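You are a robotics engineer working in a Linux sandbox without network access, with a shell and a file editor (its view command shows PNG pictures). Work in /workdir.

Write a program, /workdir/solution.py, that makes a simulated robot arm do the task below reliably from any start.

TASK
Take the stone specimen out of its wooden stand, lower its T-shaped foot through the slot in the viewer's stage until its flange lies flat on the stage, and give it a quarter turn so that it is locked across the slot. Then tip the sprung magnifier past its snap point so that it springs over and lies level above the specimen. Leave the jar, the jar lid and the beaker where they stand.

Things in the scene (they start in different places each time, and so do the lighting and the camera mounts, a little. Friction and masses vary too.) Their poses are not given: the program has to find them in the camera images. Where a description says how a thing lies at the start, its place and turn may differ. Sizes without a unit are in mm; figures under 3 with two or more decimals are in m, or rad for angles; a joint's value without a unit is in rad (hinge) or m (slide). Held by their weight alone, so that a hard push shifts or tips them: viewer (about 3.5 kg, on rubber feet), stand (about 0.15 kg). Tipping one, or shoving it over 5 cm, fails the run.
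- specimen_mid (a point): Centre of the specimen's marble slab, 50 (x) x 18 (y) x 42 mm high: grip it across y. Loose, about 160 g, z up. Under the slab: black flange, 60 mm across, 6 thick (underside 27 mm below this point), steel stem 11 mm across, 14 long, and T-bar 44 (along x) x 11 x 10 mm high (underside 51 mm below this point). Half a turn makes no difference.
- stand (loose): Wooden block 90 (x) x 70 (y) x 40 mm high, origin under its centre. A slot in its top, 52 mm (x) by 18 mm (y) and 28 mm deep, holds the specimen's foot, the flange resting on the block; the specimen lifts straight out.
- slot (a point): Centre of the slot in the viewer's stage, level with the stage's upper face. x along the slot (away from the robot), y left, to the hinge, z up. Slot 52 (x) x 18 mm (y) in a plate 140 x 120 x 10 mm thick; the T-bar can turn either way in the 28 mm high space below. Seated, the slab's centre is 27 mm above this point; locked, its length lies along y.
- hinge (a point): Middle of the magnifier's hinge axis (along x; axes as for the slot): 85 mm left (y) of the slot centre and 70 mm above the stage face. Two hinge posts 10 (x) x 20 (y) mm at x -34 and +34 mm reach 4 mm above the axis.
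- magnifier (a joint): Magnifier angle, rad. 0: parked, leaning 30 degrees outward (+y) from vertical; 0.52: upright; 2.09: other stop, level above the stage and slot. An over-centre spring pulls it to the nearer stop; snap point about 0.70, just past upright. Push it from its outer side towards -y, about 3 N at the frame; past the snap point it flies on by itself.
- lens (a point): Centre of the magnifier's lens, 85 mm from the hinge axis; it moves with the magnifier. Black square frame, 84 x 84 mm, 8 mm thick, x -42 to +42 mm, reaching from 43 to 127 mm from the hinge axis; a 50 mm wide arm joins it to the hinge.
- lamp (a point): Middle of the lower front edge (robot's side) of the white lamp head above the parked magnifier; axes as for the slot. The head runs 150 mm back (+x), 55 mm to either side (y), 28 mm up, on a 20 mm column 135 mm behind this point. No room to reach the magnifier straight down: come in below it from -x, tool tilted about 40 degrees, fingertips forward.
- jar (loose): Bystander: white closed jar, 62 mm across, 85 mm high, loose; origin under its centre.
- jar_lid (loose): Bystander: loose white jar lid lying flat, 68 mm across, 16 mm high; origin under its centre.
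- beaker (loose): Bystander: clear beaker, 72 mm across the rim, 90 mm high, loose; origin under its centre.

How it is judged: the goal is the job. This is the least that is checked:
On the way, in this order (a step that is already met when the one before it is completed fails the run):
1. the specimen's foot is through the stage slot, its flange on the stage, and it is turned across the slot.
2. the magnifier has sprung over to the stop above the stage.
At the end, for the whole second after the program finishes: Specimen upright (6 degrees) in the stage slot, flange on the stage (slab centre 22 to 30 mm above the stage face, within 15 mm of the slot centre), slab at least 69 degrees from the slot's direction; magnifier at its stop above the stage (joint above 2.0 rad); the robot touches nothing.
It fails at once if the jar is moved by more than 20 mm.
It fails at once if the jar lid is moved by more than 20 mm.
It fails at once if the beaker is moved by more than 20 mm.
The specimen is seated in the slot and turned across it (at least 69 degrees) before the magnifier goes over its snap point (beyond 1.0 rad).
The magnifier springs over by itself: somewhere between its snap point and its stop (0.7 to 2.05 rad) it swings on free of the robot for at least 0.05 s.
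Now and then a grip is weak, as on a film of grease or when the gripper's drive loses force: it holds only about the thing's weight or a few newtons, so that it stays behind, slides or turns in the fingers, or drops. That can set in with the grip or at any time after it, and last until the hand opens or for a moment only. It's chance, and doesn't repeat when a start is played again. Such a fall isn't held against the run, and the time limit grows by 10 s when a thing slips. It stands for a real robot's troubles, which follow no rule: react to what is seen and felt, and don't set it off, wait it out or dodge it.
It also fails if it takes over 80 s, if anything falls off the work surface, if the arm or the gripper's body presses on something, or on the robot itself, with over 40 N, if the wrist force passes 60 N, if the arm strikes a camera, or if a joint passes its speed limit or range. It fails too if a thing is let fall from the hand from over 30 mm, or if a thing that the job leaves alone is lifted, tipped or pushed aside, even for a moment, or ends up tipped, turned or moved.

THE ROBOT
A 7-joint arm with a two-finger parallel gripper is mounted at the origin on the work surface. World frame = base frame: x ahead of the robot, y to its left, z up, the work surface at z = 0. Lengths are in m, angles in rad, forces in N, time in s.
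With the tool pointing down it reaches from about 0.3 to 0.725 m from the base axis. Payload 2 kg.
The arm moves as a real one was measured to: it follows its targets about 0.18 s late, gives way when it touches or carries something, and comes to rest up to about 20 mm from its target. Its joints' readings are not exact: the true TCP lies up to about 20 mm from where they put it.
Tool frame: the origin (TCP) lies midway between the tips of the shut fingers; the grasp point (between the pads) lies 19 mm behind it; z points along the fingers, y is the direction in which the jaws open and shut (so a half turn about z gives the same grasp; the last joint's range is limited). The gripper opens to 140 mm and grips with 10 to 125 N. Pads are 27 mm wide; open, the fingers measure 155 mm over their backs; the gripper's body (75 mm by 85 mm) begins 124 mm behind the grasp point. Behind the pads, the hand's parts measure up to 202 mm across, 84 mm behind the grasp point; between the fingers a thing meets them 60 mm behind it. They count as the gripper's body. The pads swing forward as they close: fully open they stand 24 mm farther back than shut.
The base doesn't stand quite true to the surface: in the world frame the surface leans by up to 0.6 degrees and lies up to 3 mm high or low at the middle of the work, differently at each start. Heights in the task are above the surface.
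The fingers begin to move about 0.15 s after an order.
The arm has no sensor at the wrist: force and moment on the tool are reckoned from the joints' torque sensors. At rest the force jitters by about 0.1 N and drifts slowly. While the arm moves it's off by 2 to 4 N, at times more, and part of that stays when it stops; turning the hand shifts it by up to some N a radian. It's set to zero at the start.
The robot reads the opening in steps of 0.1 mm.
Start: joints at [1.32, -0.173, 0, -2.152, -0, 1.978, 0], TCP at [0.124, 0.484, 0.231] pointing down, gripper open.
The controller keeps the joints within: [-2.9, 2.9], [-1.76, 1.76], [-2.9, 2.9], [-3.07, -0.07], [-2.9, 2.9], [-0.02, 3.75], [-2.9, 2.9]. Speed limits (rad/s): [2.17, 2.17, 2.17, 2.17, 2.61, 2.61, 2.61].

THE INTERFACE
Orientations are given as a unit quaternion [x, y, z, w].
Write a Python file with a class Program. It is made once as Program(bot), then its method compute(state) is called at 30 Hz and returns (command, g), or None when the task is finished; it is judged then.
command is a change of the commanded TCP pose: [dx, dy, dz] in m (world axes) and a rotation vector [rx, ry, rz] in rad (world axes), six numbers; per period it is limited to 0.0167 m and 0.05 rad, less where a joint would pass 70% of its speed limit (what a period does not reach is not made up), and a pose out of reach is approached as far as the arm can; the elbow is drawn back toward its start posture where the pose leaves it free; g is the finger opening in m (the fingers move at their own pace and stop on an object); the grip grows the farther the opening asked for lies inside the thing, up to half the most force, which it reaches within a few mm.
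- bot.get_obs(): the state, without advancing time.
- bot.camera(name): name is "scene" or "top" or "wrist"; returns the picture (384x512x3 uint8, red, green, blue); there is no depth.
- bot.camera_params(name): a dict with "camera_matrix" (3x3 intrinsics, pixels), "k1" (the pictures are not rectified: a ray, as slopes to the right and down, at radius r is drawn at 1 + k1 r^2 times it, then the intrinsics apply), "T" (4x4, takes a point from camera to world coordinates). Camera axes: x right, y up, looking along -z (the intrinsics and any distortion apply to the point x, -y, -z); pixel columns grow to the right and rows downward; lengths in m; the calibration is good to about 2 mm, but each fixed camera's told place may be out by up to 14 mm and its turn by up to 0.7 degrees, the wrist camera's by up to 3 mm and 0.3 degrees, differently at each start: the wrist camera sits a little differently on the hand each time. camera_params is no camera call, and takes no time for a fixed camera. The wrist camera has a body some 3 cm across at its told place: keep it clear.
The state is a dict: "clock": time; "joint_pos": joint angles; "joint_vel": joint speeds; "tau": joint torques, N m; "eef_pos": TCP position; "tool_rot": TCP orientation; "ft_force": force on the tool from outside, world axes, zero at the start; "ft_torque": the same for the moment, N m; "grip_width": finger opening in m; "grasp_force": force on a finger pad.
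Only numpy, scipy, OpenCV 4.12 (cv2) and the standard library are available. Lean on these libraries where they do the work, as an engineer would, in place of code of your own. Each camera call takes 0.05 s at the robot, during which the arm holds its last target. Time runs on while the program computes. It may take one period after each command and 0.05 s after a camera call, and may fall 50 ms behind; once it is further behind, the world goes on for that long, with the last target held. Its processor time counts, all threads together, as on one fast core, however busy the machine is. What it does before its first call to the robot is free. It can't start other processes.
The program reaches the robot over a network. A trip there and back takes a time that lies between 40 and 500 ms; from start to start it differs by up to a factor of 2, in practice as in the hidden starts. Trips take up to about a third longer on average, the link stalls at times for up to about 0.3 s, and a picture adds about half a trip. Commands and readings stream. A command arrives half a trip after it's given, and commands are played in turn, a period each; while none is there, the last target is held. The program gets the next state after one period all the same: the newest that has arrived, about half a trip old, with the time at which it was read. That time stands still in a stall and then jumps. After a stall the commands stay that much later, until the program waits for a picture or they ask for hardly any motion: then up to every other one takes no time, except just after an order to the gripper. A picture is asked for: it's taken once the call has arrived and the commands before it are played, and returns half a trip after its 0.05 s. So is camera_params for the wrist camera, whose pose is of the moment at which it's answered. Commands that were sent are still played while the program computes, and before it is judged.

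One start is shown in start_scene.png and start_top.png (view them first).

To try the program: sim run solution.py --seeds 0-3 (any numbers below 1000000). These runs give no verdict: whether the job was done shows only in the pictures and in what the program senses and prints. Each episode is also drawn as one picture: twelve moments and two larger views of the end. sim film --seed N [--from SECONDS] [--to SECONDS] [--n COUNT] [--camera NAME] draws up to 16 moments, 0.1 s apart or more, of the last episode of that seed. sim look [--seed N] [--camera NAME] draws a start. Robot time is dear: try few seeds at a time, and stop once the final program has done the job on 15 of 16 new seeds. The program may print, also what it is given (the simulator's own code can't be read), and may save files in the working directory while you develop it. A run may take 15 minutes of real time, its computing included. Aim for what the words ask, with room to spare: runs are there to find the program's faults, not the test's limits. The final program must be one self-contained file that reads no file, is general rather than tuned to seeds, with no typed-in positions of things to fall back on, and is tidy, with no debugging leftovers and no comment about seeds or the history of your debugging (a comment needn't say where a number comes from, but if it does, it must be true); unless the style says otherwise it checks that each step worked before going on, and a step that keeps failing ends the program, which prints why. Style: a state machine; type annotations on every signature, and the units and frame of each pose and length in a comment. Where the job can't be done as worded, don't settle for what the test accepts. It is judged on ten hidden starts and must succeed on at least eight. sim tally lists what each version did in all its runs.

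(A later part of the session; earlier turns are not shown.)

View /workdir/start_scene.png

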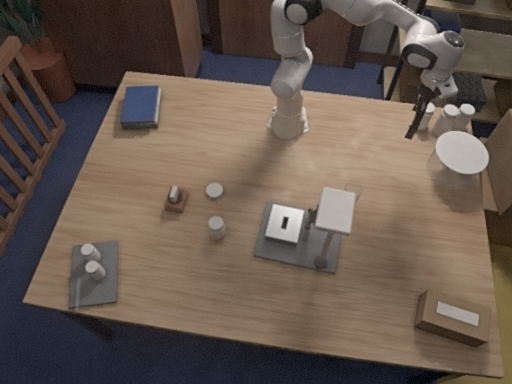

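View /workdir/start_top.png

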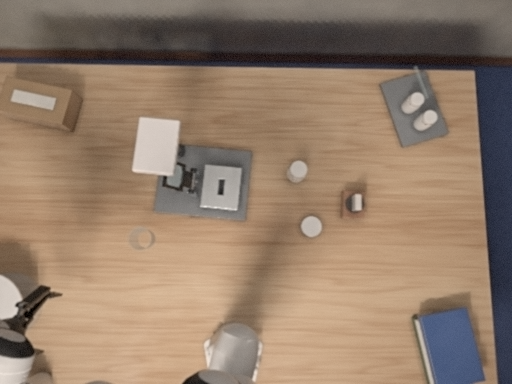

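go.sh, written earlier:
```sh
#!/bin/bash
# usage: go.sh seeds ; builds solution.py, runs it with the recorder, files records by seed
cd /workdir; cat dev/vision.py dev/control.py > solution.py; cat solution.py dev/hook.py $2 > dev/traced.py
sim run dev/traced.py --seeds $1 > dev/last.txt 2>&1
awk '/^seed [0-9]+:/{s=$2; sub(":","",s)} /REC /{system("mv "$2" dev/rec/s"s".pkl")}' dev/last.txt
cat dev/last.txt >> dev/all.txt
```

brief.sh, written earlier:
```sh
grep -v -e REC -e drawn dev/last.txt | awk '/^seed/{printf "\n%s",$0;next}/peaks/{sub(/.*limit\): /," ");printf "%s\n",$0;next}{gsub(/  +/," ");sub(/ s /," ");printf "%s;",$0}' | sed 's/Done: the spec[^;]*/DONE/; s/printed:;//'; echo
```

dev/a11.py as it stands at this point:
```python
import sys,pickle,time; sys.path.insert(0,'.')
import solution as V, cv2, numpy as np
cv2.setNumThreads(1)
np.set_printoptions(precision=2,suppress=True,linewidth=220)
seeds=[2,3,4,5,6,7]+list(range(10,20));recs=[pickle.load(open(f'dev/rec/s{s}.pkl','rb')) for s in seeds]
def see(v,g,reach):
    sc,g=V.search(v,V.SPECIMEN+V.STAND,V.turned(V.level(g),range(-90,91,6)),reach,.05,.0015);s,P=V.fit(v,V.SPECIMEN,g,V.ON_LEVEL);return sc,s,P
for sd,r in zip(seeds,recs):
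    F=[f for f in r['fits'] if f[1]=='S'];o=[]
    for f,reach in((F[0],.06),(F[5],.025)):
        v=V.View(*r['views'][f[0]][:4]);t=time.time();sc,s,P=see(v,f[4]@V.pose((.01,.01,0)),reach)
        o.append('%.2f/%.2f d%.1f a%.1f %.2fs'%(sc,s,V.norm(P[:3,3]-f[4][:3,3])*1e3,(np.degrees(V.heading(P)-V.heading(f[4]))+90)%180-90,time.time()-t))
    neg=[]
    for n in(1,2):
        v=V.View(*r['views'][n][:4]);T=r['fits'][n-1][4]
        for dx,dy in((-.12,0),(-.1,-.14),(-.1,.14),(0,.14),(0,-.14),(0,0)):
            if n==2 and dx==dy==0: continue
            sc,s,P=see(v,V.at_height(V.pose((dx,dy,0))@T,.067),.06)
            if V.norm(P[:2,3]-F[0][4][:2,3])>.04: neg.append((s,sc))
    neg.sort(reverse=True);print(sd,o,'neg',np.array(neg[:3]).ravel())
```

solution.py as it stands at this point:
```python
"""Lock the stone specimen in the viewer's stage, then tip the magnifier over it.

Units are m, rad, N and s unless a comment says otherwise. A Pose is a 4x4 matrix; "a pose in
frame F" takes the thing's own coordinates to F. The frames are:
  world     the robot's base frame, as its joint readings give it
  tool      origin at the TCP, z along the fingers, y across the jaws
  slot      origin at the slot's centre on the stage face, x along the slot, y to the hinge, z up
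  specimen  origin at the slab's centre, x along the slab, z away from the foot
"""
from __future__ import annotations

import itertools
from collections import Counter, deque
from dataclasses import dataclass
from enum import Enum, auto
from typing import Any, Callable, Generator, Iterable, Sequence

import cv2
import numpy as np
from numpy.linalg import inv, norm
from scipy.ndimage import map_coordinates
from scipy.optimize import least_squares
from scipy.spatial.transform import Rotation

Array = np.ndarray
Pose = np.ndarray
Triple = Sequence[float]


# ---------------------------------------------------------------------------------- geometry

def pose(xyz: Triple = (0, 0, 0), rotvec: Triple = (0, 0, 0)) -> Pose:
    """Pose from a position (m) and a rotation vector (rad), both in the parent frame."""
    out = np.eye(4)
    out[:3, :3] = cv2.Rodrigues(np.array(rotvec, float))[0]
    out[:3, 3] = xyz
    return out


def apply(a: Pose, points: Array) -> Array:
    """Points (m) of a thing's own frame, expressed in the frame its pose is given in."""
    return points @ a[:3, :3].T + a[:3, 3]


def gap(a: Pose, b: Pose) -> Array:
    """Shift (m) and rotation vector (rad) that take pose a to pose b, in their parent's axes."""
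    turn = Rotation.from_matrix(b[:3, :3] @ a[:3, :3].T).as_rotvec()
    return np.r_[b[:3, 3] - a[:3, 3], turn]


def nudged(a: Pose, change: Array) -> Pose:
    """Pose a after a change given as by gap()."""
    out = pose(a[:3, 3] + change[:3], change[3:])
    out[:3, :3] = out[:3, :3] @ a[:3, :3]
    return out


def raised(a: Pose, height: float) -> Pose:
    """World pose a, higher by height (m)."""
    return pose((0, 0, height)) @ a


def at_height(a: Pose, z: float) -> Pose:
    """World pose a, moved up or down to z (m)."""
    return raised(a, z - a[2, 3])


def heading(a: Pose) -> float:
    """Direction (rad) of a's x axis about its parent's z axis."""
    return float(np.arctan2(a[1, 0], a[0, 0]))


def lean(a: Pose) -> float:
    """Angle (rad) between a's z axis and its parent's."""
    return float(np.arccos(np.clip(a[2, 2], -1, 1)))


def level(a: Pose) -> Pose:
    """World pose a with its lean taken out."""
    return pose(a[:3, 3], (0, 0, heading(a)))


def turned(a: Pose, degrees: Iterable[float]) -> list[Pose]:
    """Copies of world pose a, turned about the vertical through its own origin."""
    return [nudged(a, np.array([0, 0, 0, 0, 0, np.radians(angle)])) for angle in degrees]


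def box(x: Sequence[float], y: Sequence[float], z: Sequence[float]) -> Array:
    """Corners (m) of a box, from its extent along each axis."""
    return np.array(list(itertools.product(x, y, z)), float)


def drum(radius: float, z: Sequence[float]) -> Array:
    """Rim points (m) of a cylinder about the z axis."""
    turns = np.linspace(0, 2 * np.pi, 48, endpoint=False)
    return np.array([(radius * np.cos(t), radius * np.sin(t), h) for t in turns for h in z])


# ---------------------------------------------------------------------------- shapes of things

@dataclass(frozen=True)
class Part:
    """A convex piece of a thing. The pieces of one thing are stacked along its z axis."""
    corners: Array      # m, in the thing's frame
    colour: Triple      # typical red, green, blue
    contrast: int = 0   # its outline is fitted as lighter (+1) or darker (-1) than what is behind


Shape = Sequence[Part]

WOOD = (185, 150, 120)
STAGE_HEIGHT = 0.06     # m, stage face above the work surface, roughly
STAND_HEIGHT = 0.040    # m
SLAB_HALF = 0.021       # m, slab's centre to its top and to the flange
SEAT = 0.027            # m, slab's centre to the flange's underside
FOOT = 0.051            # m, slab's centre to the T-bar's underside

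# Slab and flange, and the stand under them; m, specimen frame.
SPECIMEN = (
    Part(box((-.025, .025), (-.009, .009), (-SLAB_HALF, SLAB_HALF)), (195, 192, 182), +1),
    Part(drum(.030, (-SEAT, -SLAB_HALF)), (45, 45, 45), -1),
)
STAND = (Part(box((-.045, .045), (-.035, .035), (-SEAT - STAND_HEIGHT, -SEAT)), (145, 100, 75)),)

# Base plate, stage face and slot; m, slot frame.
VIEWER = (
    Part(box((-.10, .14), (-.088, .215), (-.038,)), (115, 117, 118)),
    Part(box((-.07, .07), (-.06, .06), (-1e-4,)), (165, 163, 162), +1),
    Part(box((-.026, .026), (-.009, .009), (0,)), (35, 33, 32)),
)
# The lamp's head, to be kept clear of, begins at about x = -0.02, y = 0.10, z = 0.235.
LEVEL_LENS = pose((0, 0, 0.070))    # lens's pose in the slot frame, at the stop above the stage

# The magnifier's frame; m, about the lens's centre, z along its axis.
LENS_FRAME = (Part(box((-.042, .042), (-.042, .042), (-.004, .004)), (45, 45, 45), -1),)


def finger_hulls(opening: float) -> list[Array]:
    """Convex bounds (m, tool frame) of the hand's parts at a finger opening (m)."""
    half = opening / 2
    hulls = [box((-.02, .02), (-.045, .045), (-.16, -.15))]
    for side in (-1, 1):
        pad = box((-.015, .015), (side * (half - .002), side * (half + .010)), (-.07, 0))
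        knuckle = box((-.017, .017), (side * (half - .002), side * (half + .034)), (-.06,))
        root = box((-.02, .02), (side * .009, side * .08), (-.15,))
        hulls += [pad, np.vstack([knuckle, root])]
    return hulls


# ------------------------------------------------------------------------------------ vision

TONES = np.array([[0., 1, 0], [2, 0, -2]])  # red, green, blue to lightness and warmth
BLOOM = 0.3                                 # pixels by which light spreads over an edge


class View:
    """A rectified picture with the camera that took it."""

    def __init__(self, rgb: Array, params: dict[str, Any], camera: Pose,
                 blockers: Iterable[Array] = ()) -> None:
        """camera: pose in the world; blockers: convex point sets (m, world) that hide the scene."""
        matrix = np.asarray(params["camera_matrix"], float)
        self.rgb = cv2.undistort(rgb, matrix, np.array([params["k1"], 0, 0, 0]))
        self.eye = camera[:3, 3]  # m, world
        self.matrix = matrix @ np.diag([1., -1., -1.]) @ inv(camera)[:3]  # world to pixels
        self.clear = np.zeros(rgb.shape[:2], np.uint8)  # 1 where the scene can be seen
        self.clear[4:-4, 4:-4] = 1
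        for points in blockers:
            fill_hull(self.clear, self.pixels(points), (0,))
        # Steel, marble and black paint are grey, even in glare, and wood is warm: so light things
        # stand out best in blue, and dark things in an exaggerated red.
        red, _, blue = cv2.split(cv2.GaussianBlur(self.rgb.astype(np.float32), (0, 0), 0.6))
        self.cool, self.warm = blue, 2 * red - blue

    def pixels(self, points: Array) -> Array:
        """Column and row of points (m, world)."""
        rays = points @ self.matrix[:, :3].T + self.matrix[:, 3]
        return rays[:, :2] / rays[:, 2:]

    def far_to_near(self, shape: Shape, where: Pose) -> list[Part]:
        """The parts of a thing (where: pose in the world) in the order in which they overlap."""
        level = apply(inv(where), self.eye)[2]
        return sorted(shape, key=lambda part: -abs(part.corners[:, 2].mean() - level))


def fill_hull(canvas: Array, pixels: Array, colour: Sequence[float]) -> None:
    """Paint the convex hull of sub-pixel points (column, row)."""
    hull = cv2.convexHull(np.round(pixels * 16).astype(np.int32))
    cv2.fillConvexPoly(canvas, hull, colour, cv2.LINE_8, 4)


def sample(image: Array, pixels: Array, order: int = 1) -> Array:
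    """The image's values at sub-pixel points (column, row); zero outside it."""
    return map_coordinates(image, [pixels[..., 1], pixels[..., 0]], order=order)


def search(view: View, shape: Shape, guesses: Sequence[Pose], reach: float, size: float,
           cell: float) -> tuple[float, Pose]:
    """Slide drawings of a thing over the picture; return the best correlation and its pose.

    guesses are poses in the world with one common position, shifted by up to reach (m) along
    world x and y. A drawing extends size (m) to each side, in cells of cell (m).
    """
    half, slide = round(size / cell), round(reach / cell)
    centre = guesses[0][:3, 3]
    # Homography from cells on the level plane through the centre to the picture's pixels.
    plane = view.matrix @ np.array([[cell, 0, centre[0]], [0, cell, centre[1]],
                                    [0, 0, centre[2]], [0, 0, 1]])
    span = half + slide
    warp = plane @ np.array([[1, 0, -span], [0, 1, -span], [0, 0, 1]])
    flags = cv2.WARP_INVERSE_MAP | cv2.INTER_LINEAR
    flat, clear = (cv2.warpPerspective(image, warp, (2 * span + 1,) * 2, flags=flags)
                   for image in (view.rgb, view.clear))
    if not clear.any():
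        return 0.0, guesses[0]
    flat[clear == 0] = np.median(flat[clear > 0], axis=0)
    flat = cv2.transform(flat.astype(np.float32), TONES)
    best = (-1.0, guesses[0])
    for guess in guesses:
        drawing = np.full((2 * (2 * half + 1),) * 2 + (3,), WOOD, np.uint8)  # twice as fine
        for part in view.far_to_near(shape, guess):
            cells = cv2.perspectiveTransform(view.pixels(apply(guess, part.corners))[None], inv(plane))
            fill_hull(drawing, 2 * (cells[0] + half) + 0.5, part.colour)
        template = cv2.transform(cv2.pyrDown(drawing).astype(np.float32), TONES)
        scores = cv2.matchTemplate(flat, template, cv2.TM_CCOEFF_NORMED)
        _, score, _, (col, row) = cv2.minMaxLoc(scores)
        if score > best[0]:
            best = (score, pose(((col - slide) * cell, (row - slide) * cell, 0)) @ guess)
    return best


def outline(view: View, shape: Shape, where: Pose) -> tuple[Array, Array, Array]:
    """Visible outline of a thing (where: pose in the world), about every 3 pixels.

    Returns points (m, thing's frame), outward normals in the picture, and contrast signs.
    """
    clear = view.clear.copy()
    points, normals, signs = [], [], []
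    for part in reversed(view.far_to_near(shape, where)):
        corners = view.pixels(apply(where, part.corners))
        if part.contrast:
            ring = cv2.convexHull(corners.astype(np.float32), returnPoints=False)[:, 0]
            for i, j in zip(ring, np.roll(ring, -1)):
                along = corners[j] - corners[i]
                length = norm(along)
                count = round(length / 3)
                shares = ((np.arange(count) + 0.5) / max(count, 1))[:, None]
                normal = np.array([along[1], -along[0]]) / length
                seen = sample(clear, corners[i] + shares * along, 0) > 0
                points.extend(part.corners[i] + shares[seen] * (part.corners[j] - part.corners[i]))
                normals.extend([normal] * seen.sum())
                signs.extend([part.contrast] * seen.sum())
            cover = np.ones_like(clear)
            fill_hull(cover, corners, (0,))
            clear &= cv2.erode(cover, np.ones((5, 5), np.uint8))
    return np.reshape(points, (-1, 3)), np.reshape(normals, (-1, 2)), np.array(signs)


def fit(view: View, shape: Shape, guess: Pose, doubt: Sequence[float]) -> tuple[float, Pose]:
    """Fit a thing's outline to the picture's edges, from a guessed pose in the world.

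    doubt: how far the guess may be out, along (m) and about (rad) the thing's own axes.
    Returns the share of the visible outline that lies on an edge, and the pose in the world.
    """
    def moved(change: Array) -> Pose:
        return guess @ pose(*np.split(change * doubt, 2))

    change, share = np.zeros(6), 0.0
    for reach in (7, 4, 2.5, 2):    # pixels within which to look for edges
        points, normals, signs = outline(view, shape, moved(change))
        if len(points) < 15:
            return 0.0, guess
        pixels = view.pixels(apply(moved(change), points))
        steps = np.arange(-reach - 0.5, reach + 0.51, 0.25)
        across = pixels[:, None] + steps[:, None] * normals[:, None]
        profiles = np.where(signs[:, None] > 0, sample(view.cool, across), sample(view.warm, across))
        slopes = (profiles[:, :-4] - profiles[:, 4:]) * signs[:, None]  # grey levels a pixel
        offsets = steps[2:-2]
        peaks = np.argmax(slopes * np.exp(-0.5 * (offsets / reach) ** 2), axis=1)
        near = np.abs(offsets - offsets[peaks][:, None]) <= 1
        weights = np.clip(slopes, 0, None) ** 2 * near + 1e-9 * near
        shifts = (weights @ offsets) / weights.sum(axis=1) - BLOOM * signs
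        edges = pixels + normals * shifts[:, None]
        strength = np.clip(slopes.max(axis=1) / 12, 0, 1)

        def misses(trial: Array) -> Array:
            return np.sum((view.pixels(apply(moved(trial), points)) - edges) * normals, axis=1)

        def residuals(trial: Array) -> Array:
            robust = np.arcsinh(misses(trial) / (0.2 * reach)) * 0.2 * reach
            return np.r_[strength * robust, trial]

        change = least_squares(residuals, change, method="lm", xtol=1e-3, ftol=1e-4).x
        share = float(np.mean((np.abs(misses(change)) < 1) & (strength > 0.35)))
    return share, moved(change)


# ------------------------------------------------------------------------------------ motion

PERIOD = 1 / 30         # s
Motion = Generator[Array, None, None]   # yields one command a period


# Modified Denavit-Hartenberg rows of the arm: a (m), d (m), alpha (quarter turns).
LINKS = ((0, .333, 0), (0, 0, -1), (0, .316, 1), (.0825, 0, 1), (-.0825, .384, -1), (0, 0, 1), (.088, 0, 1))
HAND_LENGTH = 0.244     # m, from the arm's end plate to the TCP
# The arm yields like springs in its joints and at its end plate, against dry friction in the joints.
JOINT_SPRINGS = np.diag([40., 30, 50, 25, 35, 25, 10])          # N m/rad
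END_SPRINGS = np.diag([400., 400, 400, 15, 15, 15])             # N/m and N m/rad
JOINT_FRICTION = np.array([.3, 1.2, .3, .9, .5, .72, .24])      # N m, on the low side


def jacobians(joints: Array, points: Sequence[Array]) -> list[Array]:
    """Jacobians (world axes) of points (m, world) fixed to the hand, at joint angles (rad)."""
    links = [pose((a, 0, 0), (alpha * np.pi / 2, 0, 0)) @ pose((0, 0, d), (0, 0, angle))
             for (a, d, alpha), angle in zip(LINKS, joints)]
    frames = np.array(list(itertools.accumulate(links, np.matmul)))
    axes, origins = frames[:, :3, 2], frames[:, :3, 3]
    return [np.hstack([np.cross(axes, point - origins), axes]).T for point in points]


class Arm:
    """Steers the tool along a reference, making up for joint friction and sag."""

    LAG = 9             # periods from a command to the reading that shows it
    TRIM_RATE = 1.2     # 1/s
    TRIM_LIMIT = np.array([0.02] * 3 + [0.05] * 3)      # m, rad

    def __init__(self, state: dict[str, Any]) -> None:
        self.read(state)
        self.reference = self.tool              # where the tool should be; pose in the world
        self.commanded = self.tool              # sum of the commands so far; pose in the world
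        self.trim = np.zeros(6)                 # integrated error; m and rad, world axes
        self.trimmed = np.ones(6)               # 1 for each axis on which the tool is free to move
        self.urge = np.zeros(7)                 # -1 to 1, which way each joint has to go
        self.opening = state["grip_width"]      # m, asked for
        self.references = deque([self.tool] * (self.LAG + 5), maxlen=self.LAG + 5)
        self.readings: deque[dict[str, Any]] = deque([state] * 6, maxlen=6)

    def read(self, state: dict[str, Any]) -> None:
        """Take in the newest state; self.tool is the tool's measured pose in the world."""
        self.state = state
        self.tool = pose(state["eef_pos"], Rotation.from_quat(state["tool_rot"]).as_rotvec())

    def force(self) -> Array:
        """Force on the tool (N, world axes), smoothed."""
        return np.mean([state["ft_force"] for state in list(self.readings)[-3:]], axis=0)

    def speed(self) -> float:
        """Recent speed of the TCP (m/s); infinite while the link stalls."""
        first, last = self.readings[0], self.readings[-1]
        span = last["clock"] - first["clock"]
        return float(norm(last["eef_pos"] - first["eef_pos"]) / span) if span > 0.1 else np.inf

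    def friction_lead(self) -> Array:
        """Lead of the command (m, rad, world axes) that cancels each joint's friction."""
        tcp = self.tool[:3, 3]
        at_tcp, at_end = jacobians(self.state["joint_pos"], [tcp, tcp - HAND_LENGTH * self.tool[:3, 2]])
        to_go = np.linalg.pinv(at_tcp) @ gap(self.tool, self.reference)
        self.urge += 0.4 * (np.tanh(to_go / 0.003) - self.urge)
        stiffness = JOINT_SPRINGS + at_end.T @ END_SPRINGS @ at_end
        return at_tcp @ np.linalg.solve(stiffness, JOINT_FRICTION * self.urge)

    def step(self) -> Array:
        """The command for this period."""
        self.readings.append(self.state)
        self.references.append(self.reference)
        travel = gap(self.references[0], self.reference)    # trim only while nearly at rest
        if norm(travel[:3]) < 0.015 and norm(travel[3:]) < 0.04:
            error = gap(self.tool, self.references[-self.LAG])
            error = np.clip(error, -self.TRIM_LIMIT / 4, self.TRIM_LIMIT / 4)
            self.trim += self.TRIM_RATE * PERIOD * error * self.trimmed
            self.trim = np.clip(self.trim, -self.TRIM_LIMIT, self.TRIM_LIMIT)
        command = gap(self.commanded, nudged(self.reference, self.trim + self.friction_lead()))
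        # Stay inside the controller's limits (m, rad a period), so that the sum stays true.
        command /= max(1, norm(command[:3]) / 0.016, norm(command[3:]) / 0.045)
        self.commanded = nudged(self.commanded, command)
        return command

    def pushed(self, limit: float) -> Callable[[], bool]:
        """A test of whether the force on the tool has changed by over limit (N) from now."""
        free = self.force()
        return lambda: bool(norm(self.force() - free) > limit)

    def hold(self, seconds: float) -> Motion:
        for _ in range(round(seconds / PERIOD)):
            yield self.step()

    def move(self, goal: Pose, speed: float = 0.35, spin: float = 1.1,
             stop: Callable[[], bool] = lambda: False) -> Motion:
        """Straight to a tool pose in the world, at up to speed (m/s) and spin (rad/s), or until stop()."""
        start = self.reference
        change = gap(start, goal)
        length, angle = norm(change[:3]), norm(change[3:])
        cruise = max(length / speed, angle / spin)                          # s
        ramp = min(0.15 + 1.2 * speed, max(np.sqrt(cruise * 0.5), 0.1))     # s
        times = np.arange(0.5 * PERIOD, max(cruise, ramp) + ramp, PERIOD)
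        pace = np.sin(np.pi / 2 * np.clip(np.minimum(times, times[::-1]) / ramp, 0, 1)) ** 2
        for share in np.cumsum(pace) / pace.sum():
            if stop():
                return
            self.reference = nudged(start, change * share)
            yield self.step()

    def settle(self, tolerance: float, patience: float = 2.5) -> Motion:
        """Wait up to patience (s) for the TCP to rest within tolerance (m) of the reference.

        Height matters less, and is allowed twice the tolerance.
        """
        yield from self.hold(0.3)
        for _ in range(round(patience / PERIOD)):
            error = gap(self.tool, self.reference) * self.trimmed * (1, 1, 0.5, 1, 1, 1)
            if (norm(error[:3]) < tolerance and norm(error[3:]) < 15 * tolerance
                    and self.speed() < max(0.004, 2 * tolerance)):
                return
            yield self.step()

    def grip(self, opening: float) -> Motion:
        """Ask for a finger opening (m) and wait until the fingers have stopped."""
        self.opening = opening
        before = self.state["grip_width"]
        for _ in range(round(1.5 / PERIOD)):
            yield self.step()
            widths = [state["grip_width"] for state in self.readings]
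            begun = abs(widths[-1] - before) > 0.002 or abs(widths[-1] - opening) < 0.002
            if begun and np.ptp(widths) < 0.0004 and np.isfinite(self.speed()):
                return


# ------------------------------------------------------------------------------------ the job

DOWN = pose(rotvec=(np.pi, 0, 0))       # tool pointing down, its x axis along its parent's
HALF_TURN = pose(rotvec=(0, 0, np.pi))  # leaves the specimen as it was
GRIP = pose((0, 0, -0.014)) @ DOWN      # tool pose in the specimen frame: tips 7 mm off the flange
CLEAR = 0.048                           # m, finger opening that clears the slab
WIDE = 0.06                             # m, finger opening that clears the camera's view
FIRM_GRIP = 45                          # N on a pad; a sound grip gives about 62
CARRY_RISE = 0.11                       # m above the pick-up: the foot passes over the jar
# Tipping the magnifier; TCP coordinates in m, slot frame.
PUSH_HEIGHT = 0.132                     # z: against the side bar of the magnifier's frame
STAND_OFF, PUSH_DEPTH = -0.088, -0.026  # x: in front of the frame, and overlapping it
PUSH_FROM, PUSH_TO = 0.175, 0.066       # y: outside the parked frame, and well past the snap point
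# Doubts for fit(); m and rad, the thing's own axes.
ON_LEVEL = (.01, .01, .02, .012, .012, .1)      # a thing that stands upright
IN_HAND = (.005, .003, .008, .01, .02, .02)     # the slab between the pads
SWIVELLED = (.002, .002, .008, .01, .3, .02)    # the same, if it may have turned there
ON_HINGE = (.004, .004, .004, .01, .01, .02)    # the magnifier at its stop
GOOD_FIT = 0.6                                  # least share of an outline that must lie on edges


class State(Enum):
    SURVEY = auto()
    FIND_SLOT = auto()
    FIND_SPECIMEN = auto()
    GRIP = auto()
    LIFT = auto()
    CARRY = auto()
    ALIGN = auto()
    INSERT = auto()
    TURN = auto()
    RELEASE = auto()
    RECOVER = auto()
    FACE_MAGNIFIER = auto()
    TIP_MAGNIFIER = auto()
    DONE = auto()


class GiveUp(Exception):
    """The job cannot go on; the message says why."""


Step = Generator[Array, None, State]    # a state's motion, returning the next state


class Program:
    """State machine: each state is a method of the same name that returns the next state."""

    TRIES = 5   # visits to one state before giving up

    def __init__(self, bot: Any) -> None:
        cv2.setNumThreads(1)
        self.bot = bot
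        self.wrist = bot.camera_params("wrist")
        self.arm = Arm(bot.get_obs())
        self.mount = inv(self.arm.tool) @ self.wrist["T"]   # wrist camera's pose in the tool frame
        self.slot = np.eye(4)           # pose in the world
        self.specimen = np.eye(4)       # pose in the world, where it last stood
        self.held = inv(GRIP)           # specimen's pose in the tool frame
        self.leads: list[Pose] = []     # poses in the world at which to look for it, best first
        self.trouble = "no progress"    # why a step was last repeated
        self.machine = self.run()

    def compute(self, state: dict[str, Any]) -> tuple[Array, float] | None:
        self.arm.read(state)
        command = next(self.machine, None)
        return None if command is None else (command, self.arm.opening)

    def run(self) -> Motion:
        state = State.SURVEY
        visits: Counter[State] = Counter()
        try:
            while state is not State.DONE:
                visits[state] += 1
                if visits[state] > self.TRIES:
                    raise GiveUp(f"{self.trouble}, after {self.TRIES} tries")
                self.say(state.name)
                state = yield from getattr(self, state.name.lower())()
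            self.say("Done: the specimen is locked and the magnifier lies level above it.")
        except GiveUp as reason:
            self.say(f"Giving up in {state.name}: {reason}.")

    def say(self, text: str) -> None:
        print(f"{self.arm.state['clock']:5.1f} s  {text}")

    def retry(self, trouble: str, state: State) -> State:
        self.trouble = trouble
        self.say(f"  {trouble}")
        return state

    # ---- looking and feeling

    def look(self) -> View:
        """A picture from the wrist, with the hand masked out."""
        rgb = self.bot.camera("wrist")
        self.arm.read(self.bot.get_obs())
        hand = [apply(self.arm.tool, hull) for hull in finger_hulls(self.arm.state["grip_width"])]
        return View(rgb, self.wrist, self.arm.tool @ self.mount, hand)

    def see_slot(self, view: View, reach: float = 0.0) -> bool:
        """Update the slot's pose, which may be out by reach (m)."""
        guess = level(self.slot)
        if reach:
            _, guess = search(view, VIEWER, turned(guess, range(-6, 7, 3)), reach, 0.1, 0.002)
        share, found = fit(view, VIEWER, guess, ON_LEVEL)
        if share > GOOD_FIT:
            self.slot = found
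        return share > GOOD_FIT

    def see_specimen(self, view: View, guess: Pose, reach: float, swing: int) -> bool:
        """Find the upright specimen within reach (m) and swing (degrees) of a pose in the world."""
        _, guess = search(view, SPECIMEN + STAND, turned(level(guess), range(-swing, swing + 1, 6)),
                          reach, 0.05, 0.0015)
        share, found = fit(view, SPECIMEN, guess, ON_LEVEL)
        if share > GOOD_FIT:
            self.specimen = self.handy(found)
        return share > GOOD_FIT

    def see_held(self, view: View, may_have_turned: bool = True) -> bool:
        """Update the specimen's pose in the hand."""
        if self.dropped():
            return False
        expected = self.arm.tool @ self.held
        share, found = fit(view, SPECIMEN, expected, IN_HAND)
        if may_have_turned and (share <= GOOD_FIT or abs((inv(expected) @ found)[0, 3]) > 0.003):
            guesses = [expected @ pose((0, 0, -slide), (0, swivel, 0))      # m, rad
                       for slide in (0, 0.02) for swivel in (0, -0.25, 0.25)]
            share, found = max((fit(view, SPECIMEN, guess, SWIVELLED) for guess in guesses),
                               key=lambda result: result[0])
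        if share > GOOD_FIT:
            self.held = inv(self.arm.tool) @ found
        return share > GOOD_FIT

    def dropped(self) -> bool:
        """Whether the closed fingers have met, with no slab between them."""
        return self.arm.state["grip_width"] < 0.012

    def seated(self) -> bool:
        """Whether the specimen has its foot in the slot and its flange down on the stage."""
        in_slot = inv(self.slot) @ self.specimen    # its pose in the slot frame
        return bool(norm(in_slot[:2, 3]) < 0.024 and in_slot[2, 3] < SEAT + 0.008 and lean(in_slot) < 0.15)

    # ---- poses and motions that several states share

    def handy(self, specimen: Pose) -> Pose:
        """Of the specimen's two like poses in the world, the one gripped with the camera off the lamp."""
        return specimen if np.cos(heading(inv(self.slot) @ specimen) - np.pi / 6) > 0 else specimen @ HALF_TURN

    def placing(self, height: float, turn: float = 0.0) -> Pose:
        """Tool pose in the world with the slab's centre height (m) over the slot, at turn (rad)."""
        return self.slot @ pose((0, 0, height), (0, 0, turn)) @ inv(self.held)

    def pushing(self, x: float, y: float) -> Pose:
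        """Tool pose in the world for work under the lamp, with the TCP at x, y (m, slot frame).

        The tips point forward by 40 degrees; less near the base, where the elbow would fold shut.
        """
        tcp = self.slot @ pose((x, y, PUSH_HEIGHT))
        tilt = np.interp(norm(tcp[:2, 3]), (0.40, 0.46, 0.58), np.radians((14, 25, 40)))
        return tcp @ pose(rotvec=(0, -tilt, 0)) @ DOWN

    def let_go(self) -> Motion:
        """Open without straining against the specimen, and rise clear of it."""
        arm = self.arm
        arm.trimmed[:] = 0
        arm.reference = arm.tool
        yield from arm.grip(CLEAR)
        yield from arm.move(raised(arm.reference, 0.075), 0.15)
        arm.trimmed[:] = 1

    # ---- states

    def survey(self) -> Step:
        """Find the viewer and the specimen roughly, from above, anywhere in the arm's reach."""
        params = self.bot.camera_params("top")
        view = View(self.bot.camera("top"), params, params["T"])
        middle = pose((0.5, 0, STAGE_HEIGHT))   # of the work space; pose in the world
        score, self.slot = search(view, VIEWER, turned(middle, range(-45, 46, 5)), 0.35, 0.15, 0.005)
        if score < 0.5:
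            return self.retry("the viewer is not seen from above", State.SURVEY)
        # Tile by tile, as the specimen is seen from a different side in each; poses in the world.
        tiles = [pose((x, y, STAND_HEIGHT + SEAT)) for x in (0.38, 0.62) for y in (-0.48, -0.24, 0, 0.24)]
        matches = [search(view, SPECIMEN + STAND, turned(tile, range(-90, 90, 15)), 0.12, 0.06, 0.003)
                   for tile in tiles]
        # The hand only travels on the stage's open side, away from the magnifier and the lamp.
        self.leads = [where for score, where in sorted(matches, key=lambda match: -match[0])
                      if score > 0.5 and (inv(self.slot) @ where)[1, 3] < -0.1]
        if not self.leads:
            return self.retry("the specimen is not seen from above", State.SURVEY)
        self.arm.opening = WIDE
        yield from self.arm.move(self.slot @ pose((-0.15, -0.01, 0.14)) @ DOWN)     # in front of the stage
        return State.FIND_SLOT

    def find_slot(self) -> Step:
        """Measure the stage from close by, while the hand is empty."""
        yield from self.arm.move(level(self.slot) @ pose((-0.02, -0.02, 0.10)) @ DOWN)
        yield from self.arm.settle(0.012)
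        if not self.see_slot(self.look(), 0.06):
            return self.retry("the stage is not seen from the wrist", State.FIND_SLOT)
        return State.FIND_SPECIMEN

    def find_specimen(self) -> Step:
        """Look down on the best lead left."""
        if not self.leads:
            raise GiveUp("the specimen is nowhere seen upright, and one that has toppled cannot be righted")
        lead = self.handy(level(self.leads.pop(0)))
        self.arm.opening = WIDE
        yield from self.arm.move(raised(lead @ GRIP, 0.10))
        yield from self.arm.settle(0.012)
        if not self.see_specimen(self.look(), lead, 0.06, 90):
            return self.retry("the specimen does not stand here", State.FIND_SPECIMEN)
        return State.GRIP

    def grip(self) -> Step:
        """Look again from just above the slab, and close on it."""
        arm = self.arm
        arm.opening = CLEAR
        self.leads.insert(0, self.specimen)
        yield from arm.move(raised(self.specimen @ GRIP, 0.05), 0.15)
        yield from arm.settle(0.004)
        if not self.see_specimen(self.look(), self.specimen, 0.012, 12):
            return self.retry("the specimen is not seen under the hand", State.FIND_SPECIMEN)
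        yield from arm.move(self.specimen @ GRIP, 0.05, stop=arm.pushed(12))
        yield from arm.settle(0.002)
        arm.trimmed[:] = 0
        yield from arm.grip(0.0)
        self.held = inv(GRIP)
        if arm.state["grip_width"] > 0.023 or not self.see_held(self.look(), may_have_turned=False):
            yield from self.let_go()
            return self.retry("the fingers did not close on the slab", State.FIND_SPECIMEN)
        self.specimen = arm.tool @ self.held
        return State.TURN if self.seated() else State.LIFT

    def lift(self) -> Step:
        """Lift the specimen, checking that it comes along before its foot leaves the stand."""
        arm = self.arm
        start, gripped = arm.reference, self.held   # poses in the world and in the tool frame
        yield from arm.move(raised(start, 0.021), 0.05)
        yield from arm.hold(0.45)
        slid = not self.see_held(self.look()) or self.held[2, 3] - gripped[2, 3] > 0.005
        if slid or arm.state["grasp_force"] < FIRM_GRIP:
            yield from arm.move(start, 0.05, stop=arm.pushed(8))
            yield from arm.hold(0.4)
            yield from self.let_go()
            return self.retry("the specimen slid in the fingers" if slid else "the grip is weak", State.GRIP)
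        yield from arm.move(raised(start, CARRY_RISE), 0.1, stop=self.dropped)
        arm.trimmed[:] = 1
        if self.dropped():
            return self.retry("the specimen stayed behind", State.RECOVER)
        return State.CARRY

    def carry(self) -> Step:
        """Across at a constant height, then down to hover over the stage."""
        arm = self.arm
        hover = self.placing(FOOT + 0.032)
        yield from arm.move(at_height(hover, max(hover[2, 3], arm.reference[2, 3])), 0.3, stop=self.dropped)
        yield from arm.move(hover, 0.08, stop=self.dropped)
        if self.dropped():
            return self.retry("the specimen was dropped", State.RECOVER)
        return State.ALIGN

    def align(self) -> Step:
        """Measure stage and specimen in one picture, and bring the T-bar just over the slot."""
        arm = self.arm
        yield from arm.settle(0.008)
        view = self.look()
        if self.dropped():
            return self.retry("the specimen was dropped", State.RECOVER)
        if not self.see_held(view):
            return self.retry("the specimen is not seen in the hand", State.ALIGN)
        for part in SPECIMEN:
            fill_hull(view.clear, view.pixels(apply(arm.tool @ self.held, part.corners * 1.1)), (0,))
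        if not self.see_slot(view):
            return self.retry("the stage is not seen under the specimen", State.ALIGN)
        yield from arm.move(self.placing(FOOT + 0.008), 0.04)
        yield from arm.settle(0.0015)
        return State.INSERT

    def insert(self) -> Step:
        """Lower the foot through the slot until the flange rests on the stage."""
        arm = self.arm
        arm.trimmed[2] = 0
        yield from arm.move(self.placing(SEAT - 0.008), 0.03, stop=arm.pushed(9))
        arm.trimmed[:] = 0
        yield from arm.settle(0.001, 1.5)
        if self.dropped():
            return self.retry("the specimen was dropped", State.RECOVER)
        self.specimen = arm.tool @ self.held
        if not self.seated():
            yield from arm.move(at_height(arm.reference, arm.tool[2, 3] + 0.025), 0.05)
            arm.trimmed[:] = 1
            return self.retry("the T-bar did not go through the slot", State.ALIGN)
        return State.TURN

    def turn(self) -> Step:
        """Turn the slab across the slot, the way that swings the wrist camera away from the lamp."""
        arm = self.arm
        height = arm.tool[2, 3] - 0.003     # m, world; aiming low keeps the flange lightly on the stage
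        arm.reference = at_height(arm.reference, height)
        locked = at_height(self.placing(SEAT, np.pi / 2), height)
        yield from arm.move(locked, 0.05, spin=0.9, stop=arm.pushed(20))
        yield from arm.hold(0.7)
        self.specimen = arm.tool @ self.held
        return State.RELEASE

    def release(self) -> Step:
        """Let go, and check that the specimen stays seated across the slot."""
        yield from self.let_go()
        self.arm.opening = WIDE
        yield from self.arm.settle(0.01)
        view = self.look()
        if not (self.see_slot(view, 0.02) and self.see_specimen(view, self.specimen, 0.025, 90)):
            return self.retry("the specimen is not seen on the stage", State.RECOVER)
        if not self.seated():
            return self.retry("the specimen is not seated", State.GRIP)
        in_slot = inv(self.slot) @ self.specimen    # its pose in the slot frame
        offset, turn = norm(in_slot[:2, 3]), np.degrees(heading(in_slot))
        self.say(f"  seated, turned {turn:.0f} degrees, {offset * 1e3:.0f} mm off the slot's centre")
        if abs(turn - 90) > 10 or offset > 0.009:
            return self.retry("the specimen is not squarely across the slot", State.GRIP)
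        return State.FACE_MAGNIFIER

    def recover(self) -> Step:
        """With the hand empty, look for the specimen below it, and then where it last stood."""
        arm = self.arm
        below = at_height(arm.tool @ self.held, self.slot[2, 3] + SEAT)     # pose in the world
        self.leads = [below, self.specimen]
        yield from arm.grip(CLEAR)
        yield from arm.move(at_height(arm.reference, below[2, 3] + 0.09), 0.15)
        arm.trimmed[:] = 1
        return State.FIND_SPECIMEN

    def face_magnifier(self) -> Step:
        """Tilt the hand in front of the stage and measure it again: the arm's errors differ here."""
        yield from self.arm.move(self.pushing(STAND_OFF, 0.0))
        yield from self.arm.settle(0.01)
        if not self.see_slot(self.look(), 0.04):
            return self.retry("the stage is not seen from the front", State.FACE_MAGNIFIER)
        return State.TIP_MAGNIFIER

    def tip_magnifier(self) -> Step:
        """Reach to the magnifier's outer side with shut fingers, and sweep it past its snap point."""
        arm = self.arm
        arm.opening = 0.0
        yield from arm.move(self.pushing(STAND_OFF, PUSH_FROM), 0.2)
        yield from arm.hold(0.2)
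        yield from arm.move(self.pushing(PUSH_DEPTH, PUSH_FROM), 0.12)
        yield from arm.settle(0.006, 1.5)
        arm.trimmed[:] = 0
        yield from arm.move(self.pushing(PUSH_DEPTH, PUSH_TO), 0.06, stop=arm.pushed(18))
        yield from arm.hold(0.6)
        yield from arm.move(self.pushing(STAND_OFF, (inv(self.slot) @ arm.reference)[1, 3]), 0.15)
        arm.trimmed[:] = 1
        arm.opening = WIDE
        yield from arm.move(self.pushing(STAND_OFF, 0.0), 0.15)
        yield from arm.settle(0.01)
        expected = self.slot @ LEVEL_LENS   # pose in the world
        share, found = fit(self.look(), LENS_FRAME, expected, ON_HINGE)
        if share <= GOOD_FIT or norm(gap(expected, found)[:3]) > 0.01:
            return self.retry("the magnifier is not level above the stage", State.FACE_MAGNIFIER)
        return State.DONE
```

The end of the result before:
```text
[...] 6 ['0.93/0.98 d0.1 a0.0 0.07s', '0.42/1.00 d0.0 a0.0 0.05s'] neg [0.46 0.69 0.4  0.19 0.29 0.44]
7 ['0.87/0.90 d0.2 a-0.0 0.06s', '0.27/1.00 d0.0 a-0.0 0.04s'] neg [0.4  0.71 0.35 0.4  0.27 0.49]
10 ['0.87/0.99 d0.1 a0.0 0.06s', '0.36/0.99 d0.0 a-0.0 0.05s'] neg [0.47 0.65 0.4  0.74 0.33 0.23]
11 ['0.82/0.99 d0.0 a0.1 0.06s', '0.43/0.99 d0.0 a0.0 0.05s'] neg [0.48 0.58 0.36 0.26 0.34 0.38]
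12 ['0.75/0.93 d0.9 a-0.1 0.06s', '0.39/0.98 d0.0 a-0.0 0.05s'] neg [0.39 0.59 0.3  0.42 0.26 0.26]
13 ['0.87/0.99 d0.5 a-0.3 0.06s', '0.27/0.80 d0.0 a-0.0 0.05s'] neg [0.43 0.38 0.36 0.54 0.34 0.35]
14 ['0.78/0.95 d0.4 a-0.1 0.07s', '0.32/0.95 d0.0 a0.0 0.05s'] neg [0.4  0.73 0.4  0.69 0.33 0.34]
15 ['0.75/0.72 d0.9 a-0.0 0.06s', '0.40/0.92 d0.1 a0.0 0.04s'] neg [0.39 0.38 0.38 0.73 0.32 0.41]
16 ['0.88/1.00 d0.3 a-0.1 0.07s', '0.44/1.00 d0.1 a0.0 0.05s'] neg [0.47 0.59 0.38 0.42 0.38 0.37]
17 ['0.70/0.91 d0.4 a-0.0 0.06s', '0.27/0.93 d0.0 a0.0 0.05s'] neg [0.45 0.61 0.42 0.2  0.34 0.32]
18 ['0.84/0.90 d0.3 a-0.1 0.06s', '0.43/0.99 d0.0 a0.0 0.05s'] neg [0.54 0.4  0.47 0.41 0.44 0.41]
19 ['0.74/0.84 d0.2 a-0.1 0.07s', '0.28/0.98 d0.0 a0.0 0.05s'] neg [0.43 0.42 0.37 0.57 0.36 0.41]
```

```bash
cd /workdir; python3 - <<'E'
s=open('dev/job.py').read()
s=s.replace('''        _, guess = search(view, SPECIMEN + STAND, turned(level(guess), range(-swing, swing + 1, 6)),
                          reach, 0.05, 0.0015)
        share, found = fit(view, SPECIMEN, guess, ON_LEVEL)
        if share > GOOD_FIT:
            self.specimen = self.handy(found)
        return share > GOOD_FIT
''','''        on_stage = norm(gap(self.slot, guess)[:2]) < 0.07
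        score, guess = search(view, SPECIMEN + (STAGE if on_stage else STAND),
                              turned(level(guess), range(-swing, swing + 1, 6)), reach, 0.05, 0.0015)
        share, found = fit(view, SPECIMEN, guess, ON_LEVEL)
        if score <= GOOD_MATCH or share <= GOOD_FIT:
            return False
        self.specimen = self.handy(found)
        return True
''').replace("if score < 0.5:","if score <= GOOD_MATCH:").replace("if score > 0.5 and","if score > GOOD_MATCH and")
s=s.replace("GOOD_FIT = 0.6 ","GOOD_MATCH = 0.5                                # least correlation of a drawing with the picture\nGOOD_FIT = 0.6 ")
open('dev/job.py','w').write(s)
s=open('dev/vision.py').read()
s=s.replace("# Slab and flange, and the stand under them;","# Slab and flange, and the two things they may rest on;")
s=s.replace("(145, 100, 75)),)\n","(145, 100, 75)),)\nSTAGE = (Part(drum(.075, (-SEAT,)), STEEL),)\n").replace("(165, 163, 162), +1","STEEL, +1").replace("WOOD = (185, 150, 120)\n","WOOD, STEEL = (185, 150, 120), (165, 163, 162)     # red, green, blue\n")
s=s.replace("len(points) < 15","len(points) < 30")
open('dev/vision.py','w').write(s)
E
cat dev/vision.py dev/motion.py dev/job.py > solution.py
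sed -i 's/def see(v,g,reach):/def see(v,g,reach):\n    B=V.STAGE if reach<.03 else V.STAND/; s/V.SPECIMEN+V.STAND,V.turned/V.SPECIMEN+B,V.turned/' dev/a11.py; python3 dev/a11.py
python3 - <<'E'
import sys,pickle; sys.path.insert(0,'.')
import solution as V, numpy as np
o={}
for s in [2,3,4,5,6,7]+list(range(10,20)):
    r=pickle.load(open(f'dev/rec/s{s}.pkl','rb'))
    for m,k,g,sh,P,t in r['fits']:
        S=V.VIEWER if k=='V' else V.LENS_FRAME if m==9 else V.SPECIMEN
        o.setdefault((m,k),[]).append(len(V.outline(V.View(*r['views'][m][:4]),S,P)[0]))
print({k:min(v) for k,v in o.items()})
E
cat > dev/inj_a.py <<'E'

# faults: stays behind, slides, misaligned foot, short turn
_B2=Program
class Program(_B2):
    n=Counter()
    def lift(s):
        s.n['lift']+=1; k=s.n['lift']
        for i,c in enumerate(g:=_Ret(super().lift())):
            if k==1 and i==0: s.arm.opening=0.021
            yield c
        return g.v
    def insert(s):
        s.n['ins']+=1
        if s.n['ins']==1:
            s.slot=s.slot@pose((0,0.008,0)); yield from s.arm.move(s.placing(FOOT+.008),.03); yield from s.arm.hold(.6)
        return (yield from super().insert())
    def placing(s,h,turn=0.):
        if turn:
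            s.n['turn']+=1
            if s.n['turn']==1: turn=1.0
        return super().placing(h,turn)
class _Ret:
    def __init__(s,g): s.g=g
    def __iter__(s): s.v=yield from s.g
E
cat > dev/inj_b.py <<'E'

# faults: drop over the slot, magnifier push falls short
_B2=Program
class Program(_B2):
    n=Counter()
    def insert(s):
        s.n['ins']+=1
        if s.n['ins']==1:
            yield from s.arm.move(raised(s.arm.reference,.010),.05); yield from s.arm.hold(.5)
            yield from s.arm.grip(.022); yield from s.arm.hold(.2); yield from s.arm.grip(0.)
        return (yield from super().insert())
    def pushing(s,x,y):
        if y==PUSH_TO:
            s.n['p']+=1
            if s.n['p']==1: y=.125
        return super().pushing(x,y)
E
dev/go.sh 15 dev/inj_a.py; sh dev/brief.sh; dev/go.sh 14 dev/inj_b.py; sh dev/brief.sh; tail -3 dev/last.txt
```

```text
2 ['0.89/1.00 d0.4 a0.0 0.06s', '0.70/0.80 d0.0 a-0.0 0.05s'] neg [0.81 0.49 0.53 0.69 0.44 0.44]
3 ['0.85/0.97 d0.3 a0.0 0.06s', '0.66/0.89 d0.0 a-0.0 0.05s'] neg [0.43 0.34 0.42 0.6  0.38 0.38]
4 ['0.85/0.96 d0.2 a0.0 0.06s', '0.79/0.93 d0.0 a0.0 0.05s'] neg [0.53 0.36 0.42 0.6  0.4  0.72]
5 ['0.88/0.99 d0.1 a-0.0 0.06s', '0.72/0.93 d0.1 a0.0 0.05s'] neg [0.35 0.37 0.32 0.65 0.28 0.23]
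6 ['0.93/0.98 d0.1 a0.0 0.07s', '0.89/1.00 d0.0 a0.0 0.05s'] neg [0.46 0.69 0.4  0.19 0.29 0.44]
7 ['0.87/0.90 d0.2 a-0.0 0.06s', '0.73/1.00 d0.0 a-0.0 0.05s'] neg [0.4  0.71 0.35 0.4  0.27 0.49]
10 ['0.87/0.99 d0.1 a0.0 0.06s', '0.79/0.99 d0.0 a-0.0 0.05s'] neg [0.47 0.65 0.4  0.74 0.33 0.23]
11 ['0.82/0.99 d0.0 a0.1 0.06s', '0.83/0.99 d0.0 a0.0 0.04s'] neg [0.48 0.58 0.36 0.26 0.34 0.38]
12 ['0.75/0.93 d0.9 a-0.1 0.06s', '0.85/0.98 d0.0 a-0.0 0.05s'] neg [0.39 0.59 0.3  0.42 0.26 0.26]
13 ['0.87/0.99 d0.5 a-0.3 0.06s', '0.67/0.80 d0.0 a-0.0 0.05s'] neg [0.43 0.38 0.36 0.54 0.34 0.35]
14 ['0.78/0.95 d0.4 a-0.1 0.06s', '0.72/0.95 d0.0 a0.0 0.05s'] neg [0.4  0.73 0.4  0.69 0.33 0.34]
15 ['0.75/0.72 d0.9 a-0.0 0.06s', '0.81/0.92 d0.1 a0.0 0.05s'] neg [0.39 0.38 0.38 0.73 0.32 0.41]
16 ['0.88/1.00 d0.3 a-0.1 0.07s', '0.85/1.00 d0.1 a0.0 0.05s'] neg [0.47 0.59 0.38 0.42 0.38 0.37]
17 ['0.70/0.91 d0.4 a-0.0 0.06s', '0.75/0.93 d0.0 a0.0 0.05s'] neg [0.45 0.61 0.42 0.2  0.34 0.32]
18 ['0.84/0.90 d0.3 a-0.1 0.06s', '0.90/0.99 d0.0 a0.0 0.05s'] neg [0.54 0.4  0.47 0.41 0.44 0.41]
19 ['0.74/0.84 d0.2 a-0.1 0.06s', '0.84/0.98 d0.0 a0.0 0.05s'] neg [0.43 0.42 0.37 0.57 0.36 0.41]
{(1, 'V'): 77, (2, 'S'): 66, (3, 'S'): 88, (4, 'S'): 67, (5, 'S'): 67, (6, 'S'): 67, (6, 'V'): 105, (7, 'V'): 113, (7, 'S'): 89, (8, 'V'): 79, (10, 'V'): 106, (12, 'V'): 107, (14, 'V'): 106, (16, 'V'): 107, (9, 'S'): 53}

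seed 15: ran (57.81 s, 0.5 s of it while the program computed) {'wrist_N': 8.09, 'joint_speed': 0.64}
  0.1 SURVEY; 2.4 FIND_SLOT; 4.1 FIND_SPECIMEN; 6.0 GRIP; 10.9 LIFT; 14.8 the specimen slid in the fingers; 14.8 GRIP; 18.7 LIFT; 21.2 CARRY; 23.5 ALIGN; 25.7 INSERT; 29.1 the T-bar did not go through the slot; 29.1 ALIGN; 31.0 INSERT; 32.9 TURN; 34.9 RELEASE; 37.6 seated, turned 58 degrees, 0 mm off the slot's centre; 37.6 the specimen is not squarely across the slot; 37.6 GRIP; 41.5 TURN; 43.0 RELEASE; 45.2 seated, turned 89 degrees, 2 mm off the slot's centre; 45.2 FACE_MAGNIFIER; 47.9 TIP_MAGNIFIER; 56.0 DONE;1 run;

seed 14: ran (45.46 s, 0.33 s of it while the program computed) {'wrist_N': 18.36, 'joint_speed': 0.46}
  0.1 SURVEY; 2.8 FIND_SLOT; 4.4 FIND_SPECIMEN; 6.2 GRIP; 10.8 LIFT; 13.4 CARRY; 15.6 ALIGN; 17.9 INSERT; 23.9 the T-bar did not go through the slot; 23.9 ALIGN; 27.0 INSERT; 29.7 the T-bar did not go through the slot; 29.7 ALIGN; 31.6 INSERT; 34.6 the T-bar did not go through the slot; 34.6 ALIGN; 36.2 INSERT; 39.2 the T-bar did not go through the slot; 39.2 ALIGN; 40.8 INSERT; 43.6 the T-bar did not go through the slot; 43.6 Giving up in ALIGN: the T-bar did not go through the slot, after 5 tries.;1 run;
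    REC /workdir/dev/rec/32452447.pkl
seed 14 drawn, picture: /workdir/pics/film_23_14.png
1 run
```

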